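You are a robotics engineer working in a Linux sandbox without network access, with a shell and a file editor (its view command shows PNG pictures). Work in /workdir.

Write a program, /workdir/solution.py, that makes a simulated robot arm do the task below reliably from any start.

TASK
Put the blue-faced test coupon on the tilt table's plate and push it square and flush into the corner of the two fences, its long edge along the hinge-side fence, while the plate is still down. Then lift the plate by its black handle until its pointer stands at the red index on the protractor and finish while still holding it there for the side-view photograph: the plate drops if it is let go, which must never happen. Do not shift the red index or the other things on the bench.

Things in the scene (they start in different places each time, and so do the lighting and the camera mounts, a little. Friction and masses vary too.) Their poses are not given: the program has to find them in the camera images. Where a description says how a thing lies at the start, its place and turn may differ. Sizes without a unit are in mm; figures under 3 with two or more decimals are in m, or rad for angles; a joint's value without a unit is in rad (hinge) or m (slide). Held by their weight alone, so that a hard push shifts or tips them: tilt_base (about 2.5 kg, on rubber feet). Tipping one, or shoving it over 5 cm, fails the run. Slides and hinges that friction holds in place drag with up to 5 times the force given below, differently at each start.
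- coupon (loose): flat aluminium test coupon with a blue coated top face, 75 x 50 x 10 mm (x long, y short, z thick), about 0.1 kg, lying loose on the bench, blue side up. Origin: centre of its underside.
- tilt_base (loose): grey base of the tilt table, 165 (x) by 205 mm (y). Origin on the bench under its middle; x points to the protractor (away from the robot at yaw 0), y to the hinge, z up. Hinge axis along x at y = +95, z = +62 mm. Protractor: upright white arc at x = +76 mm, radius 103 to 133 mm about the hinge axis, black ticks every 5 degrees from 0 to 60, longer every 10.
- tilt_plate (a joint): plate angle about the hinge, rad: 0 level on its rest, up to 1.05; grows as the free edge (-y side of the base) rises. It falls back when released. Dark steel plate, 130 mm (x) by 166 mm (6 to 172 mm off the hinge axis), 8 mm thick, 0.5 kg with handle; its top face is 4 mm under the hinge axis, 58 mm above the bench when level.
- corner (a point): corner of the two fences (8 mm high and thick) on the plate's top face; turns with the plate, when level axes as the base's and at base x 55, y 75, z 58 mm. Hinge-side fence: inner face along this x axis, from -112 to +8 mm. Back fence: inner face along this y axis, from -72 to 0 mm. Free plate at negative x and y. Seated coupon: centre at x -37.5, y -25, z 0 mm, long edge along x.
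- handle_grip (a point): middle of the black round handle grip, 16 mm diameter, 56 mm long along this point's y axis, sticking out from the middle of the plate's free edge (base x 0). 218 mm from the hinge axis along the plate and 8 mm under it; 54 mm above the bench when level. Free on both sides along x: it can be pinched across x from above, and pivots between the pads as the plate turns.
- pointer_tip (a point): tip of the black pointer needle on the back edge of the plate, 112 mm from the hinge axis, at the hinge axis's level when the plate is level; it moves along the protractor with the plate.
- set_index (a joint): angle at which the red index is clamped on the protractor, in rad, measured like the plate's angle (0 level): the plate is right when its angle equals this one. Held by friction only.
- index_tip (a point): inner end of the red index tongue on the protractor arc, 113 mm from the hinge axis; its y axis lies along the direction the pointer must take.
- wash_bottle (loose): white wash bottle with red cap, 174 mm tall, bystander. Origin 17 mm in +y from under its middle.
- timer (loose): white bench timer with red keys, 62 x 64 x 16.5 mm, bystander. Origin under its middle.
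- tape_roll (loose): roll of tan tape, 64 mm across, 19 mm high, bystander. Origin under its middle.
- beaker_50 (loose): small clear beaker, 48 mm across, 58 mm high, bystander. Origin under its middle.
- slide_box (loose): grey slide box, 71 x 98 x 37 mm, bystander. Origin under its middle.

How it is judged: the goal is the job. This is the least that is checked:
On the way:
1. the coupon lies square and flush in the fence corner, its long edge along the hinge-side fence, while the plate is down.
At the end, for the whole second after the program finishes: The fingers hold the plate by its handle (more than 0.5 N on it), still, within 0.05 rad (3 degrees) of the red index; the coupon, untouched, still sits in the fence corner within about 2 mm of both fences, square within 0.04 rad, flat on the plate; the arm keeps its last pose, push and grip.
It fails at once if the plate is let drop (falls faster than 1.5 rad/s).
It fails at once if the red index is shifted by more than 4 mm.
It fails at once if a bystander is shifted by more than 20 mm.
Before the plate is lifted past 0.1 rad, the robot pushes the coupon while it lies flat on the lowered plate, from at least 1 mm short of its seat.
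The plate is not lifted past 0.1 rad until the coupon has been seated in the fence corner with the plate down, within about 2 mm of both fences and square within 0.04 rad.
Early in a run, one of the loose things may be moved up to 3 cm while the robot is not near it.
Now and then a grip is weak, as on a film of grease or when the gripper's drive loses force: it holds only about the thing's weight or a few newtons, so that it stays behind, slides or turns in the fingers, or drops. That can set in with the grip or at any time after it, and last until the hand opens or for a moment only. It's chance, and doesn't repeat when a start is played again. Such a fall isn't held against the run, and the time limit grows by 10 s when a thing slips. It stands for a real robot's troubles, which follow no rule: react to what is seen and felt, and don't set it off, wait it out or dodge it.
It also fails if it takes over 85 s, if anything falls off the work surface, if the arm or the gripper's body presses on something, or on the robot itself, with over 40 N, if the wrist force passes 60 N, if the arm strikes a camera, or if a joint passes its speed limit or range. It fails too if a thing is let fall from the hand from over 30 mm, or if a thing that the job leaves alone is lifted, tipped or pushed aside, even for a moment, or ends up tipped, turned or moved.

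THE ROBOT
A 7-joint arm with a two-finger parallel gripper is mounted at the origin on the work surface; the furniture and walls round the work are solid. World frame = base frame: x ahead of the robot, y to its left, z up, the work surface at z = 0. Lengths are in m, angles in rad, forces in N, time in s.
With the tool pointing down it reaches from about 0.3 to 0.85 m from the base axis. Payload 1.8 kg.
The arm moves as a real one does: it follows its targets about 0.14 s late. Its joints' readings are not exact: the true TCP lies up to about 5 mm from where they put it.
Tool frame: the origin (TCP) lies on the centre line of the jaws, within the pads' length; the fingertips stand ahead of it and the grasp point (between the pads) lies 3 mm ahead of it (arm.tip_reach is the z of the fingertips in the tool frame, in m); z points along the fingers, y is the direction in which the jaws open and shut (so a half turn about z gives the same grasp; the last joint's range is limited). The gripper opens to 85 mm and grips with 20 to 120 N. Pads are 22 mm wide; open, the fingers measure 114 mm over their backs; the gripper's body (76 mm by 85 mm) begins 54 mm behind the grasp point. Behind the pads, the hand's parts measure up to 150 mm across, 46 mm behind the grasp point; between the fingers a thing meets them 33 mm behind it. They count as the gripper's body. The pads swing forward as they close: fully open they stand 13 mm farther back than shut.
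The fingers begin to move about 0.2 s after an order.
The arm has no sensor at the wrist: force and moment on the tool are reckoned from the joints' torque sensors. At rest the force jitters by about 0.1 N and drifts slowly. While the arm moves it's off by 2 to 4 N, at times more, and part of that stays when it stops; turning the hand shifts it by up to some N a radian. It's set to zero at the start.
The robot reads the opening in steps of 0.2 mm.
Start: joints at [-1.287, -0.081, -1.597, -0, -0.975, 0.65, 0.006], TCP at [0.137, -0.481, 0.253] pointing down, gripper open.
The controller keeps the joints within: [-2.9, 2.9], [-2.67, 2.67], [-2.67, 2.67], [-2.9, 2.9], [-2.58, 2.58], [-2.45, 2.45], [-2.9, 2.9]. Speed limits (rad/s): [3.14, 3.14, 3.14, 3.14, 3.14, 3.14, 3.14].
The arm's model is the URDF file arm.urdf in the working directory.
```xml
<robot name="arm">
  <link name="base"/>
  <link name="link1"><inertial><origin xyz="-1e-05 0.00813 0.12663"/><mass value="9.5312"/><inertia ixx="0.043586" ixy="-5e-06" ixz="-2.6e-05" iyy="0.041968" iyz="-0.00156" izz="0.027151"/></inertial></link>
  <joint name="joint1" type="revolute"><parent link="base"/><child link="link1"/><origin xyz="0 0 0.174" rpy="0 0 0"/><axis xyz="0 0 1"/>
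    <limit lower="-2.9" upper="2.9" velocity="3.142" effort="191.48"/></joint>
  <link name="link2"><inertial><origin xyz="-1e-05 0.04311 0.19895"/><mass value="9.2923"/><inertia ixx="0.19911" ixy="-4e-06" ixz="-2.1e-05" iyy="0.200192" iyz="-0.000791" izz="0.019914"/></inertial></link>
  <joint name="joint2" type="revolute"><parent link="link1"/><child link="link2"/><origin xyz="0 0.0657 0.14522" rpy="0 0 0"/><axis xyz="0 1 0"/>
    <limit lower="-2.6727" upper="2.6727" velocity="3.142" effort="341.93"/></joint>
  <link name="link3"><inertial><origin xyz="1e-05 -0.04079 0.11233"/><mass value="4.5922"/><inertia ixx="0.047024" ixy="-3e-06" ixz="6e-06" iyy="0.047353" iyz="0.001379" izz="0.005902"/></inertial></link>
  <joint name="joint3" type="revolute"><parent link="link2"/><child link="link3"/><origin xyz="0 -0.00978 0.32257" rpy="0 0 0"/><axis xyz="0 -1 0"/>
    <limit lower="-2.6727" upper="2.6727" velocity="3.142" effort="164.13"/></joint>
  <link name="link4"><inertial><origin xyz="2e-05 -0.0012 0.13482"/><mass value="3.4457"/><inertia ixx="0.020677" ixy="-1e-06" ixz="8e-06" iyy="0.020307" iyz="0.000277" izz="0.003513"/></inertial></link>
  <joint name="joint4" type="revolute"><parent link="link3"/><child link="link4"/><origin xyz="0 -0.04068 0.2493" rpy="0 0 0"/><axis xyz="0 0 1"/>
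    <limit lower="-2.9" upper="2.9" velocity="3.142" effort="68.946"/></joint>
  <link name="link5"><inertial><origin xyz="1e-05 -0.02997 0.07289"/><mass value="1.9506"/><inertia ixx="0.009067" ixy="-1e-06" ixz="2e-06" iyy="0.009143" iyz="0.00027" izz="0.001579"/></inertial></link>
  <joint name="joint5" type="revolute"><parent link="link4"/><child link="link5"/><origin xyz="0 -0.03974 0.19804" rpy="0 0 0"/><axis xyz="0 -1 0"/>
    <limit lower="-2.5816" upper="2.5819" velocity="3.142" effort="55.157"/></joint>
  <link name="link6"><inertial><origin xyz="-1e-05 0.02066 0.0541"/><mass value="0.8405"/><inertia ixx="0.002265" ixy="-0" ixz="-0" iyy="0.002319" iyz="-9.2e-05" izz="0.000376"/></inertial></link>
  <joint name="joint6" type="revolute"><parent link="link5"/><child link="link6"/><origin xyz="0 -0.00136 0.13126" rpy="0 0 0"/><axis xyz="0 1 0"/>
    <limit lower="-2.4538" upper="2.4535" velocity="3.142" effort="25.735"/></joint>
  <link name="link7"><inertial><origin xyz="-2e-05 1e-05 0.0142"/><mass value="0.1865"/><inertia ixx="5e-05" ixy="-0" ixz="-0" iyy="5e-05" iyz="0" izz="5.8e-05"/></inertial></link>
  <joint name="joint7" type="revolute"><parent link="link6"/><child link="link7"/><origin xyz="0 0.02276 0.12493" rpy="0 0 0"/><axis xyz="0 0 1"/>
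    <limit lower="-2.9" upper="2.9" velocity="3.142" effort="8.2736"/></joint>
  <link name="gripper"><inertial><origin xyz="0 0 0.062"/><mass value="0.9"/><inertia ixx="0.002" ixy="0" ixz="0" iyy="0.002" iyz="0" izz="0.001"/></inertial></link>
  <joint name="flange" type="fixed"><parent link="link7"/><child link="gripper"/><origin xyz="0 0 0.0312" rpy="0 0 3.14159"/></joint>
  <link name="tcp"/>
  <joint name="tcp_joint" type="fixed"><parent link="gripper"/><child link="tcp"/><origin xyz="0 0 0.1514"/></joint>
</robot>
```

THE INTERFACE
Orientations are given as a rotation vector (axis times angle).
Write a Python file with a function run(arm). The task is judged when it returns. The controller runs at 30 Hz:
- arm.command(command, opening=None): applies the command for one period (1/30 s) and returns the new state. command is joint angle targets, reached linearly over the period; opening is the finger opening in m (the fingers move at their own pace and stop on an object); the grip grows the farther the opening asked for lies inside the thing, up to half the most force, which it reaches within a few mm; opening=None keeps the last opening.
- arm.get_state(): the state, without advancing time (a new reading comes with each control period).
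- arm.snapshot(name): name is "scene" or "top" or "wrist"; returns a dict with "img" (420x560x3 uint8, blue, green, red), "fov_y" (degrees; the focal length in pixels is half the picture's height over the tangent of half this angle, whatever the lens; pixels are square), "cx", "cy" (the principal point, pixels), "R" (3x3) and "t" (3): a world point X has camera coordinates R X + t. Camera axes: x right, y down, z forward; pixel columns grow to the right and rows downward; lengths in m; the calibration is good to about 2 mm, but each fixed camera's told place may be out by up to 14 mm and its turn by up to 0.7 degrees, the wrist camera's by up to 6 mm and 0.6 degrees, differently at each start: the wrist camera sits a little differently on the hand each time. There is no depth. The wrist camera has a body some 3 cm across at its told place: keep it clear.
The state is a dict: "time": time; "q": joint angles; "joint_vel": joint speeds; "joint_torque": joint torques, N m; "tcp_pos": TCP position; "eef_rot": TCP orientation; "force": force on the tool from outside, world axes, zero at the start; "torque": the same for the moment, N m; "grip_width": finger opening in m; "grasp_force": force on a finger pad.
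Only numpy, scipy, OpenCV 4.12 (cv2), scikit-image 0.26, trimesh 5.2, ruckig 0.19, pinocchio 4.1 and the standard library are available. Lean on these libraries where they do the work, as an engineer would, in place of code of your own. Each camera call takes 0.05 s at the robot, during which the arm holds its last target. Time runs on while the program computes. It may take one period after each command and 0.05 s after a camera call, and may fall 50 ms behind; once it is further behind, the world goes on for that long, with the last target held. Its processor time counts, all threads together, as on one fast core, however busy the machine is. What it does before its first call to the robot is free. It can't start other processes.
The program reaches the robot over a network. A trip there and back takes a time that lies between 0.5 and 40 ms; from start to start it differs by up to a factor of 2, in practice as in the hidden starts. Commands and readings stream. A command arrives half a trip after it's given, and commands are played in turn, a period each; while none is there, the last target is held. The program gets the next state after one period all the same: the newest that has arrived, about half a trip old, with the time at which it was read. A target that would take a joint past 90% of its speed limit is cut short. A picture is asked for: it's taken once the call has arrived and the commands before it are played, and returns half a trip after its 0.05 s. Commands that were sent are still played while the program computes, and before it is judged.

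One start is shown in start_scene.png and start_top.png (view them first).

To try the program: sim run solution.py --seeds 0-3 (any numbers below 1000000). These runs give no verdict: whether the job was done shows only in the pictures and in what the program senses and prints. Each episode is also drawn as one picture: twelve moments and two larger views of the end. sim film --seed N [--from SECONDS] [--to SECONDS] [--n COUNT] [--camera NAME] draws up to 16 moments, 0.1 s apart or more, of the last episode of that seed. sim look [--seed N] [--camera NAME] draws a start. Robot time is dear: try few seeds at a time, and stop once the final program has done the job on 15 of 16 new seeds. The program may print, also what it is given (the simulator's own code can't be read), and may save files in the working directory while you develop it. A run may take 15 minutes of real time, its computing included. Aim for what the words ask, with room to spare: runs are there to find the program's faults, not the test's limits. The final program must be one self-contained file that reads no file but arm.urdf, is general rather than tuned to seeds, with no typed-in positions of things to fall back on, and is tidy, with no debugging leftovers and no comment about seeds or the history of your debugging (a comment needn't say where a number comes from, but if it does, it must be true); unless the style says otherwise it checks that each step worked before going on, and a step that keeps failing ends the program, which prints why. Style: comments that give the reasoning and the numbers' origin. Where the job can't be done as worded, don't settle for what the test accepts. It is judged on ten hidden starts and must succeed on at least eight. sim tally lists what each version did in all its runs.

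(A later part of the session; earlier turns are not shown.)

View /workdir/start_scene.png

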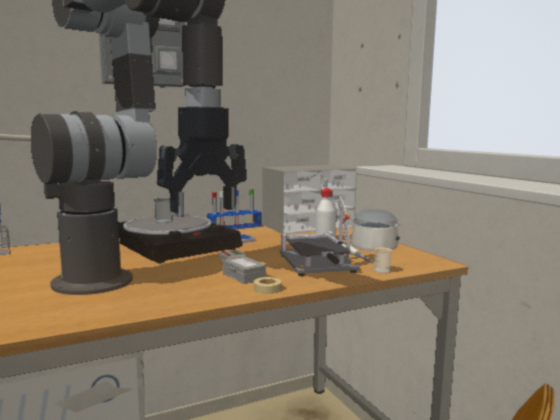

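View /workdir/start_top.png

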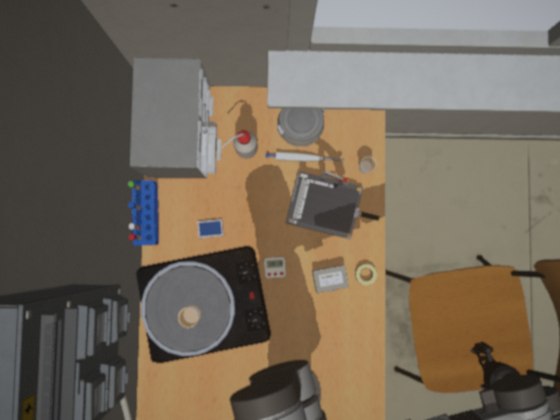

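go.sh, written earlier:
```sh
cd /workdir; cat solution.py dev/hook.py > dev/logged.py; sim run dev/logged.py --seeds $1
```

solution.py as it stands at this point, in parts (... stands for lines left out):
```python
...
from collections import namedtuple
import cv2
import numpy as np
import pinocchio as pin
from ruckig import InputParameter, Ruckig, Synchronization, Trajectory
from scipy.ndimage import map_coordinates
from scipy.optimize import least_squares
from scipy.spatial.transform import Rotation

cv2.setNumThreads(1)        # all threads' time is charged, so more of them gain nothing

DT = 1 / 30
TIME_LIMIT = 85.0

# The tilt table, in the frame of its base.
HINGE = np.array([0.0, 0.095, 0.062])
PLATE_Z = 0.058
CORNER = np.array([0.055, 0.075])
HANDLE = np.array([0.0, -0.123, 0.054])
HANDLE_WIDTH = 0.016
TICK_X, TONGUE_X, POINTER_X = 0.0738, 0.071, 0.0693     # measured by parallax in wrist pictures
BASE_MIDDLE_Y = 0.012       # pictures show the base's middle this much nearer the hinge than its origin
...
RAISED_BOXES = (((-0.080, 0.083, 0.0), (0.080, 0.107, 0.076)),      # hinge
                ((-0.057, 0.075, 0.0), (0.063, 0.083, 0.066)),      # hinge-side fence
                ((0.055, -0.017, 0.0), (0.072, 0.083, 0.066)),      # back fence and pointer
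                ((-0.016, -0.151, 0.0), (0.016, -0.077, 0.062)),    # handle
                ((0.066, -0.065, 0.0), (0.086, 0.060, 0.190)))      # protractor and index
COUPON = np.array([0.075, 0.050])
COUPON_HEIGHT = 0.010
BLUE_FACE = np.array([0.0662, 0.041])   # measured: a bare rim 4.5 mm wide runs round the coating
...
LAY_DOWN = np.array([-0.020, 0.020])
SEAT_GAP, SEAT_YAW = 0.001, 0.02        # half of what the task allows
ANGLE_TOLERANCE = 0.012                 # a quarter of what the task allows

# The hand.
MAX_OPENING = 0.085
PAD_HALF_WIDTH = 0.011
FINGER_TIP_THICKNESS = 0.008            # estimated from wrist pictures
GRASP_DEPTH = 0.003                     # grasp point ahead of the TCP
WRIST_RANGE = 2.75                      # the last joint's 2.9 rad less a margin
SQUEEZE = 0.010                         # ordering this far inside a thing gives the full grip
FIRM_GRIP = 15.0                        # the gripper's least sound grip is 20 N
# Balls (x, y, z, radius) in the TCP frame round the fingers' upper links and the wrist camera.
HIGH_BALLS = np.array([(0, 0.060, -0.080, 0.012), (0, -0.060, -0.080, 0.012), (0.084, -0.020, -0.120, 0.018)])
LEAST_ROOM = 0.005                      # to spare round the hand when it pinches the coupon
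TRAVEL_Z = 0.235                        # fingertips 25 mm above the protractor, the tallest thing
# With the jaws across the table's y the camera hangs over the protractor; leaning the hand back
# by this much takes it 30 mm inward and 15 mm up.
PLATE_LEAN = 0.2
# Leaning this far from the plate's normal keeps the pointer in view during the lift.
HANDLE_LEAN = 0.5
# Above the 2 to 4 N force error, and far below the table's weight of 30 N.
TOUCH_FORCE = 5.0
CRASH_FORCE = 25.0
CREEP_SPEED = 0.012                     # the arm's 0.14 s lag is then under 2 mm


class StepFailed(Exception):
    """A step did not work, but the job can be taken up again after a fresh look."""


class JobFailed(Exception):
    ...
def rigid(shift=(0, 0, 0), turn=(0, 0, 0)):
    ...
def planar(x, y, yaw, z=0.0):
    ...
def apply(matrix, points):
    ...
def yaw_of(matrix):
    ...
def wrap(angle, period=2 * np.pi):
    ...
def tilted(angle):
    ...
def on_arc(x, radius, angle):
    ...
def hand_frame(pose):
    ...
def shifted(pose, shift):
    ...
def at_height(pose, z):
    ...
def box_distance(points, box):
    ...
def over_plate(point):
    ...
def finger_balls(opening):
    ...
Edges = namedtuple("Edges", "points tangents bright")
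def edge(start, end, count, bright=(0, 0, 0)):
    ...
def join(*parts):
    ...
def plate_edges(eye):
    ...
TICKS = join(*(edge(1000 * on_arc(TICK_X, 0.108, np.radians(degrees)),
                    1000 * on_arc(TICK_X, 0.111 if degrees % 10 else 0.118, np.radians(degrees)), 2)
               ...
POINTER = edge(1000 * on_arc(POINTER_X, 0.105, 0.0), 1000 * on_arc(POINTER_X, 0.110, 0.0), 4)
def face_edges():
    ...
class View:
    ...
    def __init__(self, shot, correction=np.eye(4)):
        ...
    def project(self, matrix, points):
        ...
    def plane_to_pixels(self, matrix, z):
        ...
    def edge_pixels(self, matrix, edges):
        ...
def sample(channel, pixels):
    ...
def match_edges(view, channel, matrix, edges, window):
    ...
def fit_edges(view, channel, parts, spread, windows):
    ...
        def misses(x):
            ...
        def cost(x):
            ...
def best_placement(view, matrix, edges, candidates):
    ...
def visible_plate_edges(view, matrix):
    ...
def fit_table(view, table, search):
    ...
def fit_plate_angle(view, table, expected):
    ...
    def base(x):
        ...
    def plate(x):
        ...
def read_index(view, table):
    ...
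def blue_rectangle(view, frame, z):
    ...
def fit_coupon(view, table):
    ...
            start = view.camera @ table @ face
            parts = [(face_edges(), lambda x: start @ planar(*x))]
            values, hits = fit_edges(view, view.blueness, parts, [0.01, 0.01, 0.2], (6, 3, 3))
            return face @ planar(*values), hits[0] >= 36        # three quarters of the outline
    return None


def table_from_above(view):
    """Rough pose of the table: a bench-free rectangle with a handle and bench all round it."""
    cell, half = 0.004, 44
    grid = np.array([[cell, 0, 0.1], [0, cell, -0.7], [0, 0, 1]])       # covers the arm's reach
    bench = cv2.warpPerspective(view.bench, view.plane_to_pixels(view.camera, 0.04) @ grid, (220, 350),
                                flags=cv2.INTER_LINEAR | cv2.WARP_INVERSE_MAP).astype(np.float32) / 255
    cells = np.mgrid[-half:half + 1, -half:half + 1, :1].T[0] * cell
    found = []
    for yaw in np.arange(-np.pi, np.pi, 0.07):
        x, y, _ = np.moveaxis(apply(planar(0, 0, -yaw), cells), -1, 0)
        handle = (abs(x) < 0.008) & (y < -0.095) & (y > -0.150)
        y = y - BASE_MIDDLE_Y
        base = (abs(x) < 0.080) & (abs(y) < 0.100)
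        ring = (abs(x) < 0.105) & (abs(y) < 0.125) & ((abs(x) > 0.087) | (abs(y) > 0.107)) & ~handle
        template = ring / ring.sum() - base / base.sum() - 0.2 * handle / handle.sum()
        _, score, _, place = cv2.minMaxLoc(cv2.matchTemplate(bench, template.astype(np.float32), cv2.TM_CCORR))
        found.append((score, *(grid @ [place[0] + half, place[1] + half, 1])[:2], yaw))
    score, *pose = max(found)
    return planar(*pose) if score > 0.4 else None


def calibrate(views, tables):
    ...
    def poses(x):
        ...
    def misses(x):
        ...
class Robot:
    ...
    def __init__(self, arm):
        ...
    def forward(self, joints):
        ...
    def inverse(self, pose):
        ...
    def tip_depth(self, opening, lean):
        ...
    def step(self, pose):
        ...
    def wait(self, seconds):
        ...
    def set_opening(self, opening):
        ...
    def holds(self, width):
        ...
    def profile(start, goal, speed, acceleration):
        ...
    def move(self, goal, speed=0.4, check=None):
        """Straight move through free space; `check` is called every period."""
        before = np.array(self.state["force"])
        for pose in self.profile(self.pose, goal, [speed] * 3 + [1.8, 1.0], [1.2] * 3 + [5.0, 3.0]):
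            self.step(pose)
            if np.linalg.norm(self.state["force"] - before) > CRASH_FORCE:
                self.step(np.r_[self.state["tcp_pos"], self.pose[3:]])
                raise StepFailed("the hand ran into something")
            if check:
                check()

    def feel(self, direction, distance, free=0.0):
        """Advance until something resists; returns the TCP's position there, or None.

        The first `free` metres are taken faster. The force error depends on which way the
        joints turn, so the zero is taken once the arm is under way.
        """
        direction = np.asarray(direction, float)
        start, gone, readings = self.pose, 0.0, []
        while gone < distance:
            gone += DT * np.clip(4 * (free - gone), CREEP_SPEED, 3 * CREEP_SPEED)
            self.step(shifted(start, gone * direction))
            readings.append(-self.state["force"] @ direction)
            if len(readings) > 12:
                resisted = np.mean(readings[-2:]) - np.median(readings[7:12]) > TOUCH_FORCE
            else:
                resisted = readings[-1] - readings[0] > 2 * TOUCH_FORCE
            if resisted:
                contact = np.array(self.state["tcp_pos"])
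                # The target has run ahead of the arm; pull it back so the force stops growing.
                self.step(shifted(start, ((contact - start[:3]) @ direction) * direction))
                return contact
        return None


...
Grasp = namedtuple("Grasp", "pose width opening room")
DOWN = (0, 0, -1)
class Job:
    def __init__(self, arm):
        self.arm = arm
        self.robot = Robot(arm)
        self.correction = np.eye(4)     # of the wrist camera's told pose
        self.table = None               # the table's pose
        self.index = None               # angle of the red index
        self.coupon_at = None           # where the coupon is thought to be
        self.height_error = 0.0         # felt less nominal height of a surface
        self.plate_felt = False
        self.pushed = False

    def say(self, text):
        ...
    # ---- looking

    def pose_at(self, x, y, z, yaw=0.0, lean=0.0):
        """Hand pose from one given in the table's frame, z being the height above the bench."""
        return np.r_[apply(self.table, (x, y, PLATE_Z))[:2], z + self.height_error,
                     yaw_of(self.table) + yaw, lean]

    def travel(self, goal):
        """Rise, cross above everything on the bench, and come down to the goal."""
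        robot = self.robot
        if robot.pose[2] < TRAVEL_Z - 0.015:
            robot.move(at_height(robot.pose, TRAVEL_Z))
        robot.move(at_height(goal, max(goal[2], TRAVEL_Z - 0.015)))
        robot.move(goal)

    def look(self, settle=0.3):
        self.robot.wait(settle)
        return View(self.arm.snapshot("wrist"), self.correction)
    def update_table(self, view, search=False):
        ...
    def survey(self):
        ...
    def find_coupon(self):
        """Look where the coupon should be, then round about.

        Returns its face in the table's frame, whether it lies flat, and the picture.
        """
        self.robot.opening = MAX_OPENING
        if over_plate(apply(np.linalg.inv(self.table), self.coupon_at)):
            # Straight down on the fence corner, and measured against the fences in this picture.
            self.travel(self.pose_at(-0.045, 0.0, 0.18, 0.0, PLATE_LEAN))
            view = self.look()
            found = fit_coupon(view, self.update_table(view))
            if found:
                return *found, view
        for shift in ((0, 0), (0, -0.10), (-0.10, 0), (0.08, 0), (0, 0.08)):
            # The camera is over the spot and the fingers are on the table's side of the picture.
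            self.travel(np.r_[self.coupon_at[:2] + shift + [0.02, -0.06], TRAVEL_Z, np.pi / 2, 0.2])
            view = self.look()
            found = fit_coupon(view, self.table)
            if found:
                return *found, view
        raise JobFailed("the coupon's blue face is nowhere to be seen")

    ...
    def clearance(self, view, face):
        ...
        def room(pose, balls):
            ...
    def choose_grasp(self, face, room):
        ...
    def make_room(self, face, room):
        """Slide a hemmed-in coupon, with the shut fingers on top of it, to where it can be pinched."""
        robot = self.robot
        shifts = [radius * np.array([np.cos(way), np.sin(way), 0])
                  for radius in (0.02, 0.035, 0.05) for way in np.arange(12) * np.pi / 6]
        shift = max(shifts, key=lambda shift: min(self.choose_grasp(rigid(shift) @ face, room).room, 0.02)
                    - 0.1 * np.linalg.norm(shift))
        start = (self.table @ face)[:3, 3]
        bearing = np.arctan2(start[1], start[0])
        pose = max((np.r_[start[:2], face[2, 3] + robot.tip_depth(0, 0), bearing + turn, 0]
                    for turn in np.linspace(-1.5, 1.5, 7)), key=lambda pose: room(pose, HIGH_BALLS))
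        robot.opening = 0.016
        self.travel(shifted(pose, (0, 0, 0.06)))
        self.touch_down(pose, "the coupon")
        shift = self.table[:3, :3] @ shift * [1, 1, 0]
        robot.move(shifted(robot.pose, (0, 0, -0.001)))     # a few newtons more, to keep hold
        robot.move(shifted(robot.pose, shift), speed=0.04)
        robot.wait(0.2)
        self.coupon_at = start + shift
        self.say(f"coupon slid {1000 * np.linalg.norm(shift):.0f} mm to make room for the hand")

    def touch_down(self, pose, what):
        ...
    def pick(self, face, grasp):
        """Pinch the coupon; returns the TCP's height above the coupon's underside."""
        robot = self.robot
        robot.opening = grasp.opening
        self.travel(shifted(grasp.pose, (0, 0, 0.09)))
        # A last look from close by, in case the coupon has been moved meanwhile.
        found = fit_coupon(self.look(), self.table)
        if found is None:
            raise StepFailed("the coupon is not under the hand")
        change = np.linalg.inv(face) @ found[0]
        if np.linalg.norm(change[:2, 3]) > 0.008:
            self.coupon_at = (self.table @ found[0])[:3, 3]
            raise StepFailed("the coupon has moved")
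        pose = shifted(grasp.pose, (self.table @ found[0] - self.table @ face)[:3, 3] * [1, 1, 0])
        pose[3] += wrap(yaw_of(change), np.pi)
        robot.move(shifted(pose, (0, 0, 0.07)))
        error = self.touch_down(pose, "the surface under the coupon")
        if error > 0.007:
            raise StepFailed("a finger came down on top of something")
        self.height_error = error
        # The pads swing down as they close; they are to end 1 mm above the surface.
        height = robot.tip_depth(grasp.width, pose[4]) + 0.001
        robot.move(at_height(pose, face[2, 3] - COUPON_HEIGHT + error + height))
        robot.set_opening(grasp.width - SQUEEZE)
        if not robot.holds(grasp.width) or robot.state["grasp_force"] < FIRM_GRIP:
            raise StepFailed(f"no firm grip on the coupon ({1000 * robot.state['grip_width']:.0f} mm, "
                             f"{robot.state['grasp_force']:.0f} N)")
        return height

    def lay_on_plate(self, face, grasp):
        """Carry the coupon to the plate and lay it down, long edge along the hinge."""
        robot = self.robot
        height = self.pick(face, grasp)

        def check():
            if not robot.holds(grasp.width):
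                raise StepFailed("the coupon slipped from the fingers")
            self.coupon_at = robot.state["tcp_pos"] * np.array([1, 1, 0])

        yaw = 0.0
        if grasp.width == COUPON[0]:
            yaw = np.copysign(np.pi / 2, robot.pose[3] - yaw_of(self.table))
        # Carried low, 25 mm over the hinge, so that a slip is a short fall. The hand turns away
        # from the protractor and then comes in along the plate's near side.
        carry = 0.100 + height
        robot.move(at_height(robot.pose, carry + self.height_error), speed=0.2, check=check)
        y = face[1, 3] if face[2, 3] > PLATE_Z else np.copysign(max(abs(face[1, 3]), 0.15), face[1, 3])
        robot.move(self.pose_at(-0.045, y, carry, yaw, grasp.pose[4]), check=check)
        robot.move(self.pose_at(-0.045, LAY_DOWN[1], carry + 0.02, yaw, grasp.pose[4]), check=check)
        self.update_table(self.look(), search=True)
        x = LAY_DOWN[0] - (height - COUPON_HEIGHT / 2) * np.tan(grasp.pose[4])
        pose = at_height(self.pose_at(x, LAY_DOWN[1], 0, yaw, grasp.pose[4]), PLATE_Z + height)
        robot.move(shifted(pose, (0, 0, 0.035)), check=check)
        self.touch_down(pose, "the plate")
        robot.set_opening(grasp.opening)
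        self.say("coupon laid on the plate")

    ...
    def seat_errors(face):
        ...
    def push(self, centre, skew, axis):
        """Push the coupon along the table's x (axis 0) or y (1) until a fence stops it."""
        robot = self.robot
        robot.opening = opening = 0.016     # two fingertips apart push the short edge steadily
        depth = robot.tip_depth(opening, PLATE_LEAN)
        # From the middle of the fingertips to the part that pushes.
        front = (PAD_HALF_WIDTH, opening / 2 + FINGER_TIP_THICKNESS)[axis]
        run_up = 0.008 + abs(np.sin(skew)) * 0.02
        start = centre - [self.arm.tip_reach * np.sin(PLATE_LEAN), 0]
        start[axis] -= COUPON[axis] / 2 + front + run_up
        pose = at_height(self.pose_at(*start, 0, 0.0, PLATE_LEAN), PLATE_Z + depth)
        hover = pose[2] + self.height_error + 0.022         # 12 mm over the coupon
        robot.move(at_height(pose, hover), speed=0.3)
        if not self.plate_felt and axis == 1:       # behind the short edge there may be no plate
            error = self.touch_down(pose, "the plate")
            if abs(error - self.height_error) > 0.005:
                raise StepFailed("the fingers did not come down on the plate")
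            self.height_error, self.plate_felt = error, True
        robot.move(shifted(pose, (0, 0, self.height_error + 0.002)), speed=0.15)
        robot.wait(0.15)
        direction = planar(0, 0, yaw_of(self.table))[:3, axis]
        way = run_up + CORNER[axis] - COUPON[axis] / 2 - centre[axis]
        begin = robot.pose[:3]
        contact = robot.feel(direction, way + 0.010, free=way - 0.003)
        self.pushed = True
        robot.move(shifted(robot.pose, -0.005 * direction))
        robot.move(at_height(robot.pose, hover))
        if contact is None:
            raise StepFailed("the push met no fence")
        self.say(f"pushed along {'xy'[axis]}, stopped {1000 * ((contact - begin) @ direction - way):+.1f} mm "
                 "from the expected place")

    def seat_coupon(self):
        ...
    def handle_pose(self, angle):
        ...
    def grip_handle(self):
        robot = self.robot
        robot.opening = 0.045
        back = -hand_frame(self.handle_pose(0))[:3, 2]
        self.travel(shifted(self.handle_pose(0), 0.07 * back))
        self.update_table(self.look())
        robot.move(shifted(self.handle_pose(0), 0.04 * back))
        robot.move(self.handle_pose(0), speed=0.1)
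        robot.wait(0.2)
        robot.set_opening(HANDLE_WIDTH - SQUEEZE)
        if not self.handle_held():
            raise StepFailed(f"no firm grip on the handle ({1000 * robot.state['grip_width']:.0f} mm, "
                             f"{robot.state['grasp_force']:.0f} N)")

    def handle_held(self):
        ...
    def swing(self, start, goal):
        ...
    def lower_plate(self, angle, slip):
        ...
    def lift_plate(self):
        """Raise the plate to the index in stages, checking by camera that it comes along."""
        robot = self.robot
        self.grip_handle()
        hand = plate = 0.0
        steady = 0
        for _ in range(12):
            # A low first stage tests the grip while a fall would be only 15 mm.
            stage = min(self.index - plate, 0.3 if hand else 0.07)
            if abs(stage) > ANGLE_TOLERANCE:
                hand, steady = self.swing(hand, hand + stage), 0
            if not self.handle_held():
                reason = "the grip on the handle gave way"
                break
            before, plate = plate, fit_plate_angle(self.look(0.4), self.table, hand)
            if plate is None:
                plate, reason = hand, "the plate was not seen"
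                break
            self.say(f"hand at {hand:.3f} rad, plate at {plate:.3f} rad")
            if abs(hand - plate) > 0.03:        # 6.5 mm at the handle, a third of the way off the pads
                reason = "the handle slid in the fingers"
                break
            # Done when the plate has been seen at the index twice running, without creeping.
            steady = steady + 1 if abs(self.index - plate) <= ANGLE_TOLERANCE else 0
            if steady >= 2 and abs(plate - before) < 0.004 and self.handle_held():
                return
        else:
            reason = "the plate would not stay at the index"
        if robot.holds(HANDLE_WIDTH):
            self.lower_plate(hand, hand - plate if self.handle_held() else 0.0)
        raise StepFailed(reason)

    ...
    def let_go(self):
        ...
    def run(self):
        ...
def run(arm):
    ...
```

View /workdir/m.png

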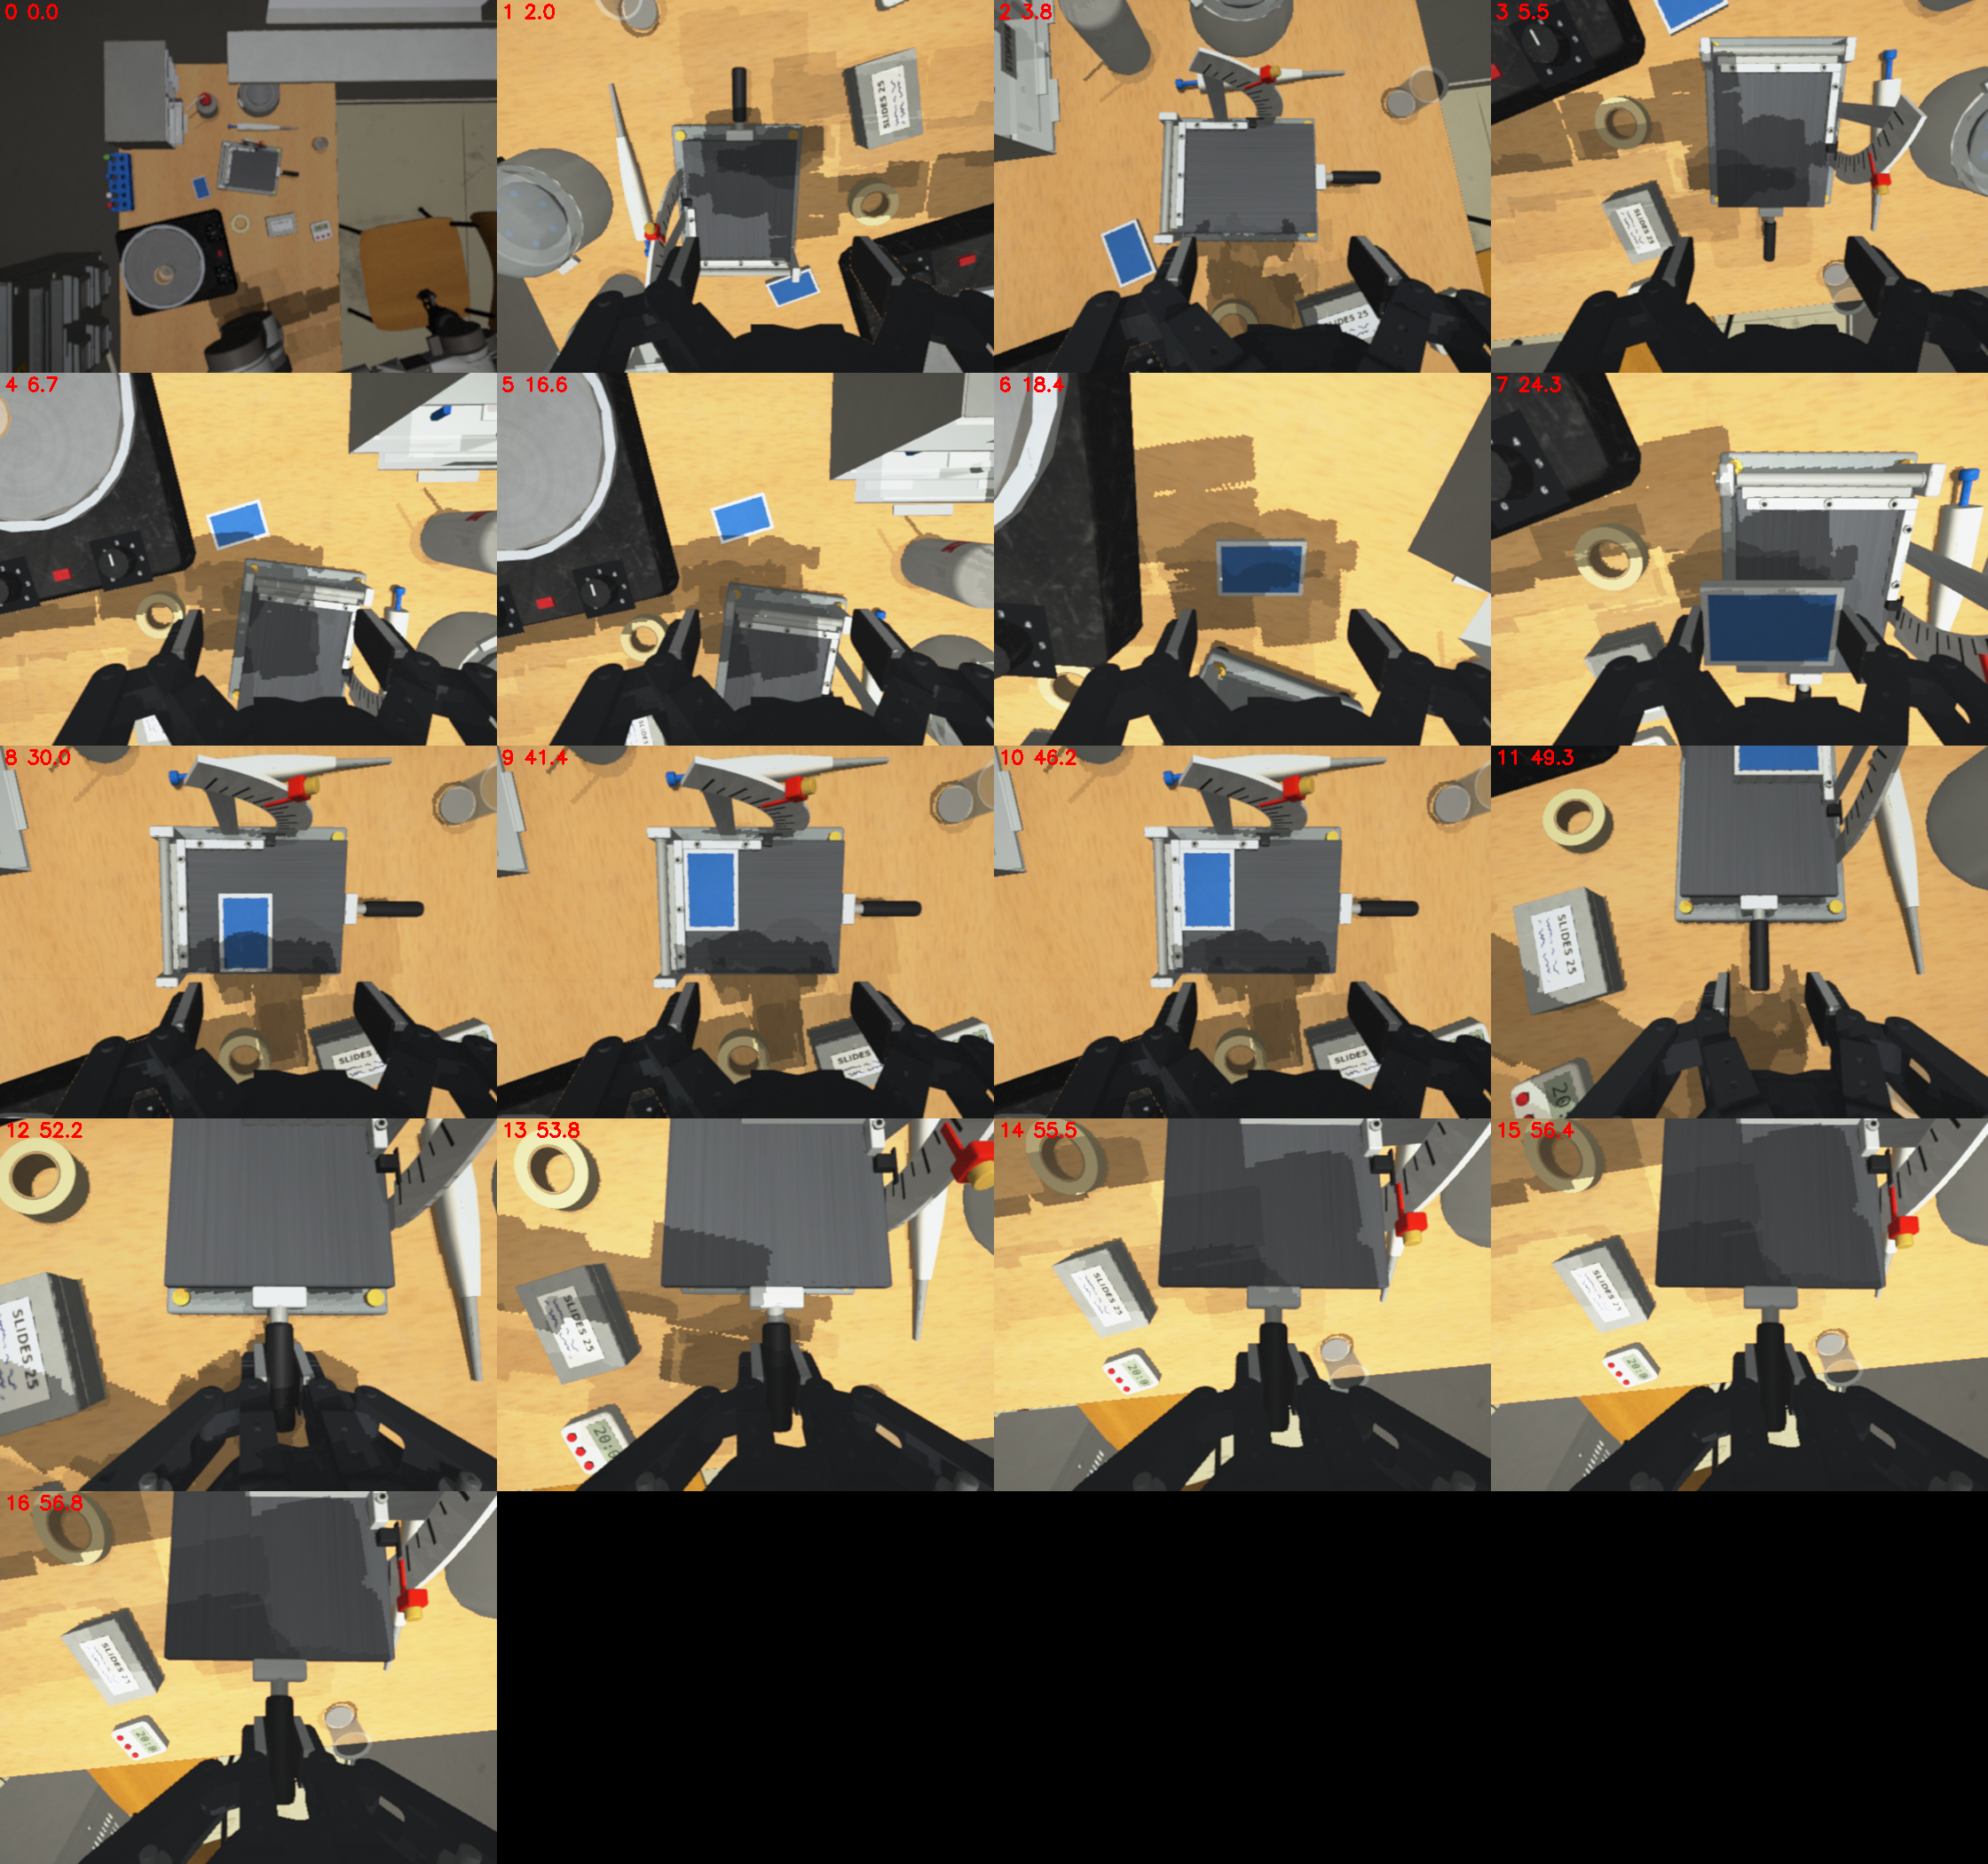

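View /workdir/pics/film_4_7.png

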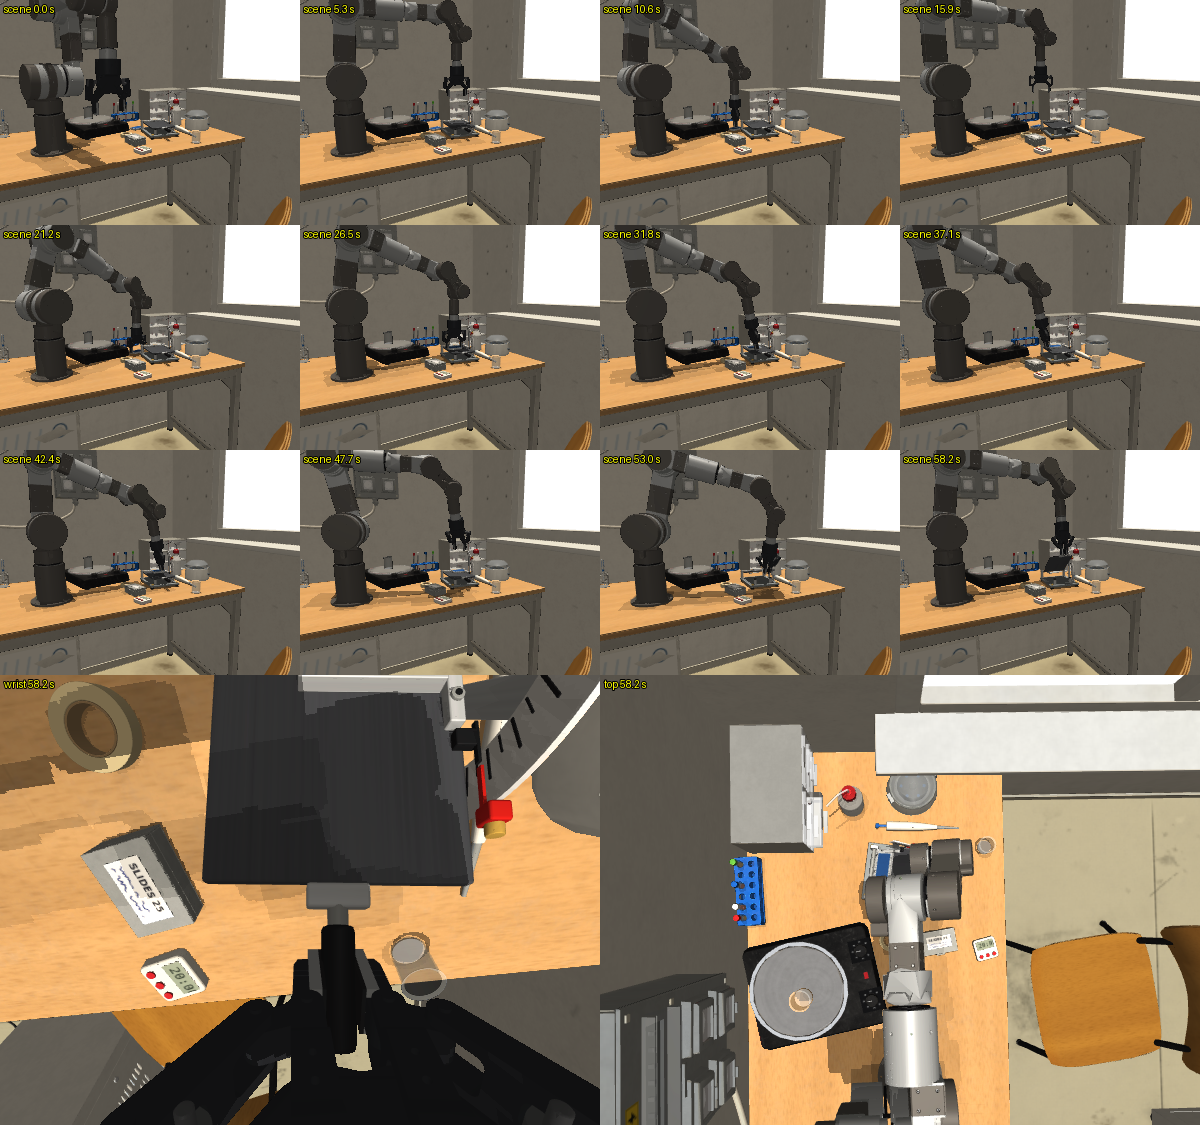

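```bash
cd /workdir; cat > dev/fin.py <<'E'
import sys; sys.path.insert(0,'.')
from solution import *
import pickle
ims=[]
for name in sys.argv[1:]:
    d=pickle.load(open('dev/run_%s.pkl'%name,'rb')); c=d['shots'][-1]; v=View(c,c['corr']); T=c['table']
    a=fit_plate_angle(v,T,d['index']+.02); M=v.camera@T
    im=cv2.resize(v.image,None,fx=4,fy=4,interpolation=cv2.INTER_CUBIC)
    def dots(P,M,col):
        for u in v.project(M,P): cv2.circle(im,tuple(np.rint((u+.5)*4-.5).astype(int)),2,col,-1)
    dots(TICKS.points,M,(0,255,0)); dots(POINTER.points,M@tilted(a),(255,255,0)); dots(plate_edges(np.linalg.inv(M@tilted(a))[:3,3]).points,M@tilted(a),(255,0,255))
    u=(v.project(M,on_arc(.07,.113,a))*4).astype(int); im=np.pad(im,((400,400),(400,400),(0,0)))
    crop=im[u[1]+100:u[1]+700,u[0]+150:u[0]+650]
    A=np.array([[0,0,.0702],[-.0002,0,.095-on_arc(0,1,a)[1]*0],[0,-.0002,.062+.12],[0,0,1]])
    r=cv2.warpPerspective(v.image,v.lens@(M@A)[:3],(750,600),flags=cv2.INTER_CUBIC|cv2.WARP_INVERSE_MAP)
    print(name,a,d['index'],read_index(v,T)); ims.append(np.hstack([crop,r]))
cv2.imwrite('m.png',np.vstack(ims))
E
python dev/fin.py 6825
```

View /workdir/m.png

```text
6825 0.6823826478659105 0.6825062921542575 0.6792885080022407
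```

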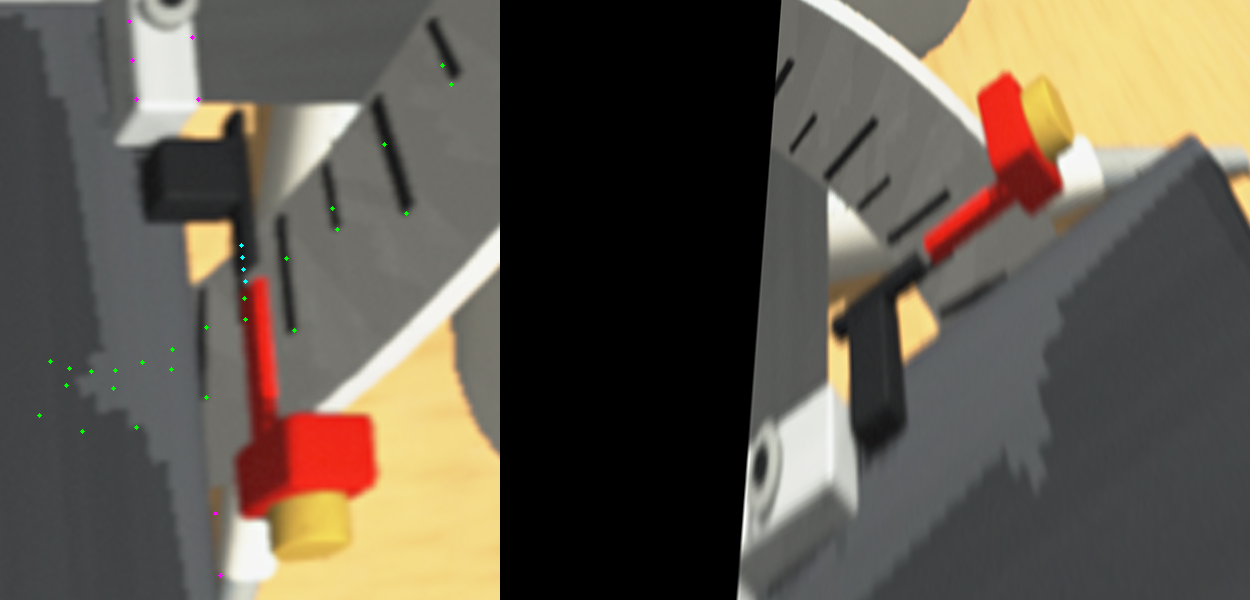

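```bash
cd /workdir; cat > dev/ed.py <<'E'
s=open('solution.py').read()
def rep(a,b):
    global s
    assert s.count(a)==1,(s.count(a),a)
    s=s.replace(a,b)
def between(a,b,new):
    global s
    i=s.index(a); j=s.index(b,i); s=s[:i]+new+s[j:]
def save(): open('solution.py','w').write(s)
E
cat dev/ed.py - > dev/e.py <<'E'
rep("TIME_LIMIT = 85.0\n","")
rep("FINGER_TIP_THICKNESS = 0.008            # estimated from wrist pictures","FINGER_TIP_THICKNESS = 0.013            # at the coupon's height; measured by where pushes stop")
rep('''# Leaning this far from the plate's normal keeps the pointer in view during the lift.
HANDLE_LEAN = 0.5''','''# Leaning this far from the plate's normal keeps the pointer and the coupon's edge in view during
# the lift, and leaves the hand about upright at the end.
HANDLE_LEAN = 0.7''')
rep("CRASH_FORCE = 25.0\n","CRASH_FORCE = 28.0                      # more than a touch leaves behind, less than the 40 N allowed\n")
rep('''        before = np.array(self.state["force"])
        for pose in self.profile''','''        for pose in self.profile''')
rep('''            if np.linalg.norm(self.state["force"] - before) > CRASH_FORCE:
                self.step(np.r_[self.state["tcp_pos"], self.pose[3:]])
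''','''            if np.linalg.norm(self.state["force"]) > CRASH_FORCE:
                for back in np.linspace(pose, np.r_[self.state["tcp_pos"], pose[3:]], 5)[1:]:
                    self.step(back)
''')
rep('''            gone += DT * np.clip(4 * (free - gone), CREEP_SPEED, 3 * CREEP_SPEED)''','''            gone += DT * np.clip(4 * min(free - gone, gone), CREEP_SPEED, 3 * CREEP_SPEED)''')
rep('''        self.plate_felt = False
''','')
rep('''        if not self.plate_felt and axis == 1:       # behind the short edge there may be no plate
            error = self.touch_down(pose, "the plate")
            if abs(error - self.height_error) > 0.005:
                raise StepFailed("the fingers did not come down on the plate")
            self.height_error, self.plate_felt = error, True
''','')
rep('''        self.touch_down(pose, "the plate")
''','''        error = self.touch_down(pose, "the plate")
        if abs(error - self.height_error) < 0.003:      # otherwise the coupon sat askew in the fingers
            self.height_error = error
''')
rep('''        robot.move(at_height(pose, face[2, 3] - COUPON_HEIGHT + error + height))
''','''        pose = at_height(pose, face[2, 3] - COUPON_HEIGHT + error + height)
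        # The joints stick for the first 5 mm of a reversal (measured), so rise well and come back.
        robot.move(shifted(pose, (0, 0, 0.007)))
        robot.wait(0.1)
        robot.move(pose, speed=0.03)
''')
rep('''        robot.move(shifted(robot.pose, (0, 0, -0.001)))     # a few newtons more, to keep hold
''','')
rep('''    def travel(self, goal):
        """Rise, cross above everything on the bench, and come down to the goal."""
        robot = self.robot
        if robot.pose[2] < TRAVEL_Z - 0.015:
            robot.move(at_height(robot.pose, TRAVEL_Z))
''','''    def travel(self, goal, opening=MAX_OPENING):
        """Rise, cross above everything on the bench while the fingers move, and come down to the goal."""
        robot = self.robot
        if robot.pose[2] < TRAVEL_Z - 0.015:
            robot.move(at_height(robot.pose, TRAVEL_Z))
        robot.opening = opening
''')
rep('''        self.robot.opening = MAX_OPENING
        if over_plate''','''        if over_plate''')
rep('''        robot.opening = 0.016
        self.travel(shifted(pose, (0, 0, 0.06)))''','''        self.travel(shifted(pose, (0, 0, 0.06)), PUSH_OPENING)''')
rep("face[2, 3] + robot.tip_depth(0, 0)","face[2, 3] + robot.tip_depth(PUSH_OPENING, 0)")
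rep('''        robot.opening = grasp.opening
        self.travel(shifted(grasp.pose, (0, 0, 0.09)))''','''        self.travel(shifted(grasp.pose, (0, 0, 0.09)), grasp.opening)''')
rep('''        robot.opening = opening = 0.016     # two fingertips apart push the short edge steadily
        depth = robot.tip_depth(opening, PLATE_LEAN)''','''        robot.opening = PUSH_OPENING
        depth = robot.tip_depth(PUSH_OPENING, PLATE_LEAN)''')
rep("(PAD_HALF_WIDTH, opening / 2 + FINGER","(PAD_HALF_WIDTH, PUSH_OPENING / 2 + FINGER")
rep("SQUEEZE = ","PUSH_OPENING = 0.016                    # two fingertips a little apart push more steadily than one\nSQUEEZE = ")
rep('''        robot.opening = 0.045
        back''','''        back''')
rep("self.travel(shifted(self.handle_pose(0), 0.07 * back))","self.travel(shifted(self.handle_pose(0), 0.07 * back), 0.045)")
between("        hand = plate = 0.0\n","        else:\n            reason = \"the plate would",'''        hand = plate = 0.0
        slack, steady = None, 0
        for _ in range(12):
            # A low first stage tests the grip while a fall would be only 15 mm.
            stage = min(self.index - plate, 0.3 if hand else 0.08)
            if abs(stage) > ANGLE_TOLERANCE:
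                hand, steady = self.swing(hand, hand + stage), 0
            if not self.handle_held():
                reason = "the grip on the handle gave way"
                break
            view = self.look(0.4)
            before, plate = plate, fit_plate_angle(view, self.table, hand)
            if plate is None:
                plate, reason = hand, "the plate was not seen"
                break
            self.say(f"hand at {hand:.3f} rad, plate at {plate:.3f} rad; {coupon_shift(view, self.table, plate)}")
            # The arm's slack leaves the plate some 0.02 rad behind the hand (measured). More than
            # that, or a change of 5 mm at the handle, means that the handle is sliding.
            slack = hand - plate if slack is None else slack
            if slack > 0.045 or abs(hand - plate - slack) > 0.025:
                reason = "the handle slid in the fingers"
                break
            # Done when the plate has been seen at the index twice running, without creeping.
            steady = steady + 1 if abs(self.index - plate) <= ANGLE_TOLERANCE else 0
            if steady >= 2 and abs(plate - before) < 0.004 and self.handle_held():
                return
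''')
rep('''def table_from_above(view):''','''def coupon_shift(view, table, angle):
    seat = view.camera @ table @ tilted(angle) @ planar(*(CORNER - COUPON / 2), 0, PLATE_Z + COUPON_HEIGHT)
    values, hits = fit_edges(view, view.blueness, [(face_edges(), lambda x: seat @ planar(*x))], [0.01, 0.01, 0.1], (8, 3))
    return np.round(values*1000,1), hits


def table_from_above(view):''')
save()
E
python dev/e.py; bash dev/go.sh 1-3
```

```text
seed 1: ran (60.78 s, 0.12 s of it while the program computed)
  peaks (forces smoothed over 0.04 s; joint_speed as a share of its limit): {'wrist_N': 13.05, 'joint_speed': 0.81}
  printed:
      5.8 s  index at 0.593 rad (views: [0.589 0.593 0.594]); views agree to 0.4 mm
     19.3 s  coupon laid on the plate
     21.4 s  coupon's gaps [38.4 29.5] mm, 0.002 rad off square
     25.9 s  pushed along y, stopped +5.5 mm from the expected place
     30.3 s  pushed along x, stopped +1.8 mm from the expected place
     32.5 s  coupon's gaps [-0.2  3.4] mm, -0.000 rad off square
     36.2 s  pushed along y, stopped +5.5 mm from the expected place
     38.4 s  coupon's gaps [0.6 2.6] mm, 0.018 rad off square
     42.0 s  pushed along y, stopped +5.3 mm from the expected place
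     44.2 s  coupon's gaps [0.7 2.5] mm, 0.021 rad off square
     47.9 s  pushed along y, stopped +5.3 mm from the expected place
     50.1 s  coupon's gaps [0.4 2. ] mm, 0.022 rad off square
     53.7 s  pushed along y, stopped +5.3 mm from the expected place
     55.9 s  coupon's gaps [0.2 2.2] mm, 0.020 rad off square
     59.5 s  pushed along y, stopped +5.2 mm from the expected place
    Traceback (most recent call last):
      File "/workdir/dev/logged.py", line 1001, in run
        JOB.append(Job(L)); JOB[0].run()
                            ~~~~~~~~~~^^
      File "/workdir/dev/logged.py", line 970, in run
        self.seat_coupon()
        ~~~~~~~~~~~~~~~~^^
      File "/workdir/dev/logged.py", line 876, in seat_coupon
        raise JobFailed("the coupon would not seat")
    program.JobFailed: the coupon would not seat
    
    dev/run_5933.pkl corr [-3.9  3.1 -1.6] tab [ 0.4881 -0.0804  0.0014] 0.228 herr 4.3
seed 2: ran (44.26 s, 0.23 s of it while the program computed)
  peaks (forces smoothed over 0.04 s; joint_speed as a share of its limit): {'wrist_N': 11.91, 'joint_speed': 0.9}
  printed:
      5.7 s  index at 0.492 rad (views: [0.481 0.492 0.493]); views agree to 0.1 mm
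     19.7 s  coupon laid on the plate
     21.8 s  coupon's gaps [36.1 28.3] mm, -0.006 rad off square
     25.9 s  pushed along y, stopped +0.5 mm from the expected place
     30.1 s  pushed along x, stopped +1.5 mm from the expected place
     32.3 s  coupon's gaps [-0.2  0.9] mm, -0.002 rad off square
     38.2 s  hand at 0.080 rad, plate at 0.065 rad; (array([  2.7,   7. , -10.5]), [28])
     39.8 s  hand at 0.380 rad, plate at 0.345 rad; (array([ 1.4,  0. , -7.9]), [7])
     41.0 s  hand at 0.527 rad, plate at 0.511 rad; (array([ 2.2, -0. , -6. ]), [7])
     41.9 s  hand at 0.508 rad, plate at 0.502 rad; (array([ 1.8, -0. , -1.6]), [1])
     42.4 s  hand at 0.508 rad, plate at 0.497 rad; (array([ 2. , -0. , 33.9]), [6])
     42.8 s  hand at 0.508 rad, plate at 0.499 rad; (array([ 1.7, -0. , 34.7]), [6])
     42.8 s  holding the plate at the index
    dev/run_4919.pkl corr [ 0.5  3.9 -0.9] tab [5.672e-01 5.150e-02 3.000e-04] -0.2 herr 1.6
seed 3: ran (55.71 s, 0.22 s of it while the program computed)
  peaks (forces smoothed over 0.04 s; joint_speed as a share of its limit): {'wrist_N': 13.3, 'joint_speed': 0.9}
  printed:
      5.4 s  index at 0.660 rad (views: [0.661 0.66  0.658]); views agree to 0.2 mm
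     14.6 s  starting over: the coupon slipped from the fingers
     31.0 s  coupon laid on the plate
     34.1 s  coupon's gaps [39.9 27.5] mm, -0.002 rad off square
     38.2 s  pushed along y, stopped +1.2 mm from the expected place
     42.5 s  pushed along x, stopped +1.3 mm from the expected place
     44.7 s  coupon's gaps [-0.3  0.2] mm, -0.002 rad off square
     50.6 s  hand at 0.080 rad, plate at 0.065 rad; (array([  2.5,  -0. , -11.2]), [6])
     52.2 s  hand at 0.380 rad, plate at 0.357 rad; (array([3.8, 0. , 0.1]), [5])
     53.9 s  hand at 0.680 rad, plate at 0.662 rad; (array([3.9, 0.1, 2.8]), [5])
     54.3 s  hand at 0.680 rad, plate at 0.662 rad; (array([3.9, 0.1, 1.6]), [5])
     54.3 s  holding the plate at the index
    dev/run_6596.pkl corr [-0.5  0.5 -4.3] tab [ 5.103e-01 -4.530e-02  4.000e-04] 0.051 herr 2.1
seed 1 drawn, picture: /workdir/pics/film_7_1.png
seed 2 drawn, picture: /workdir/pics/film_7_2.png
seed 3 drawn, picture: /workdir/pics/film_7_3.png
3 run
```

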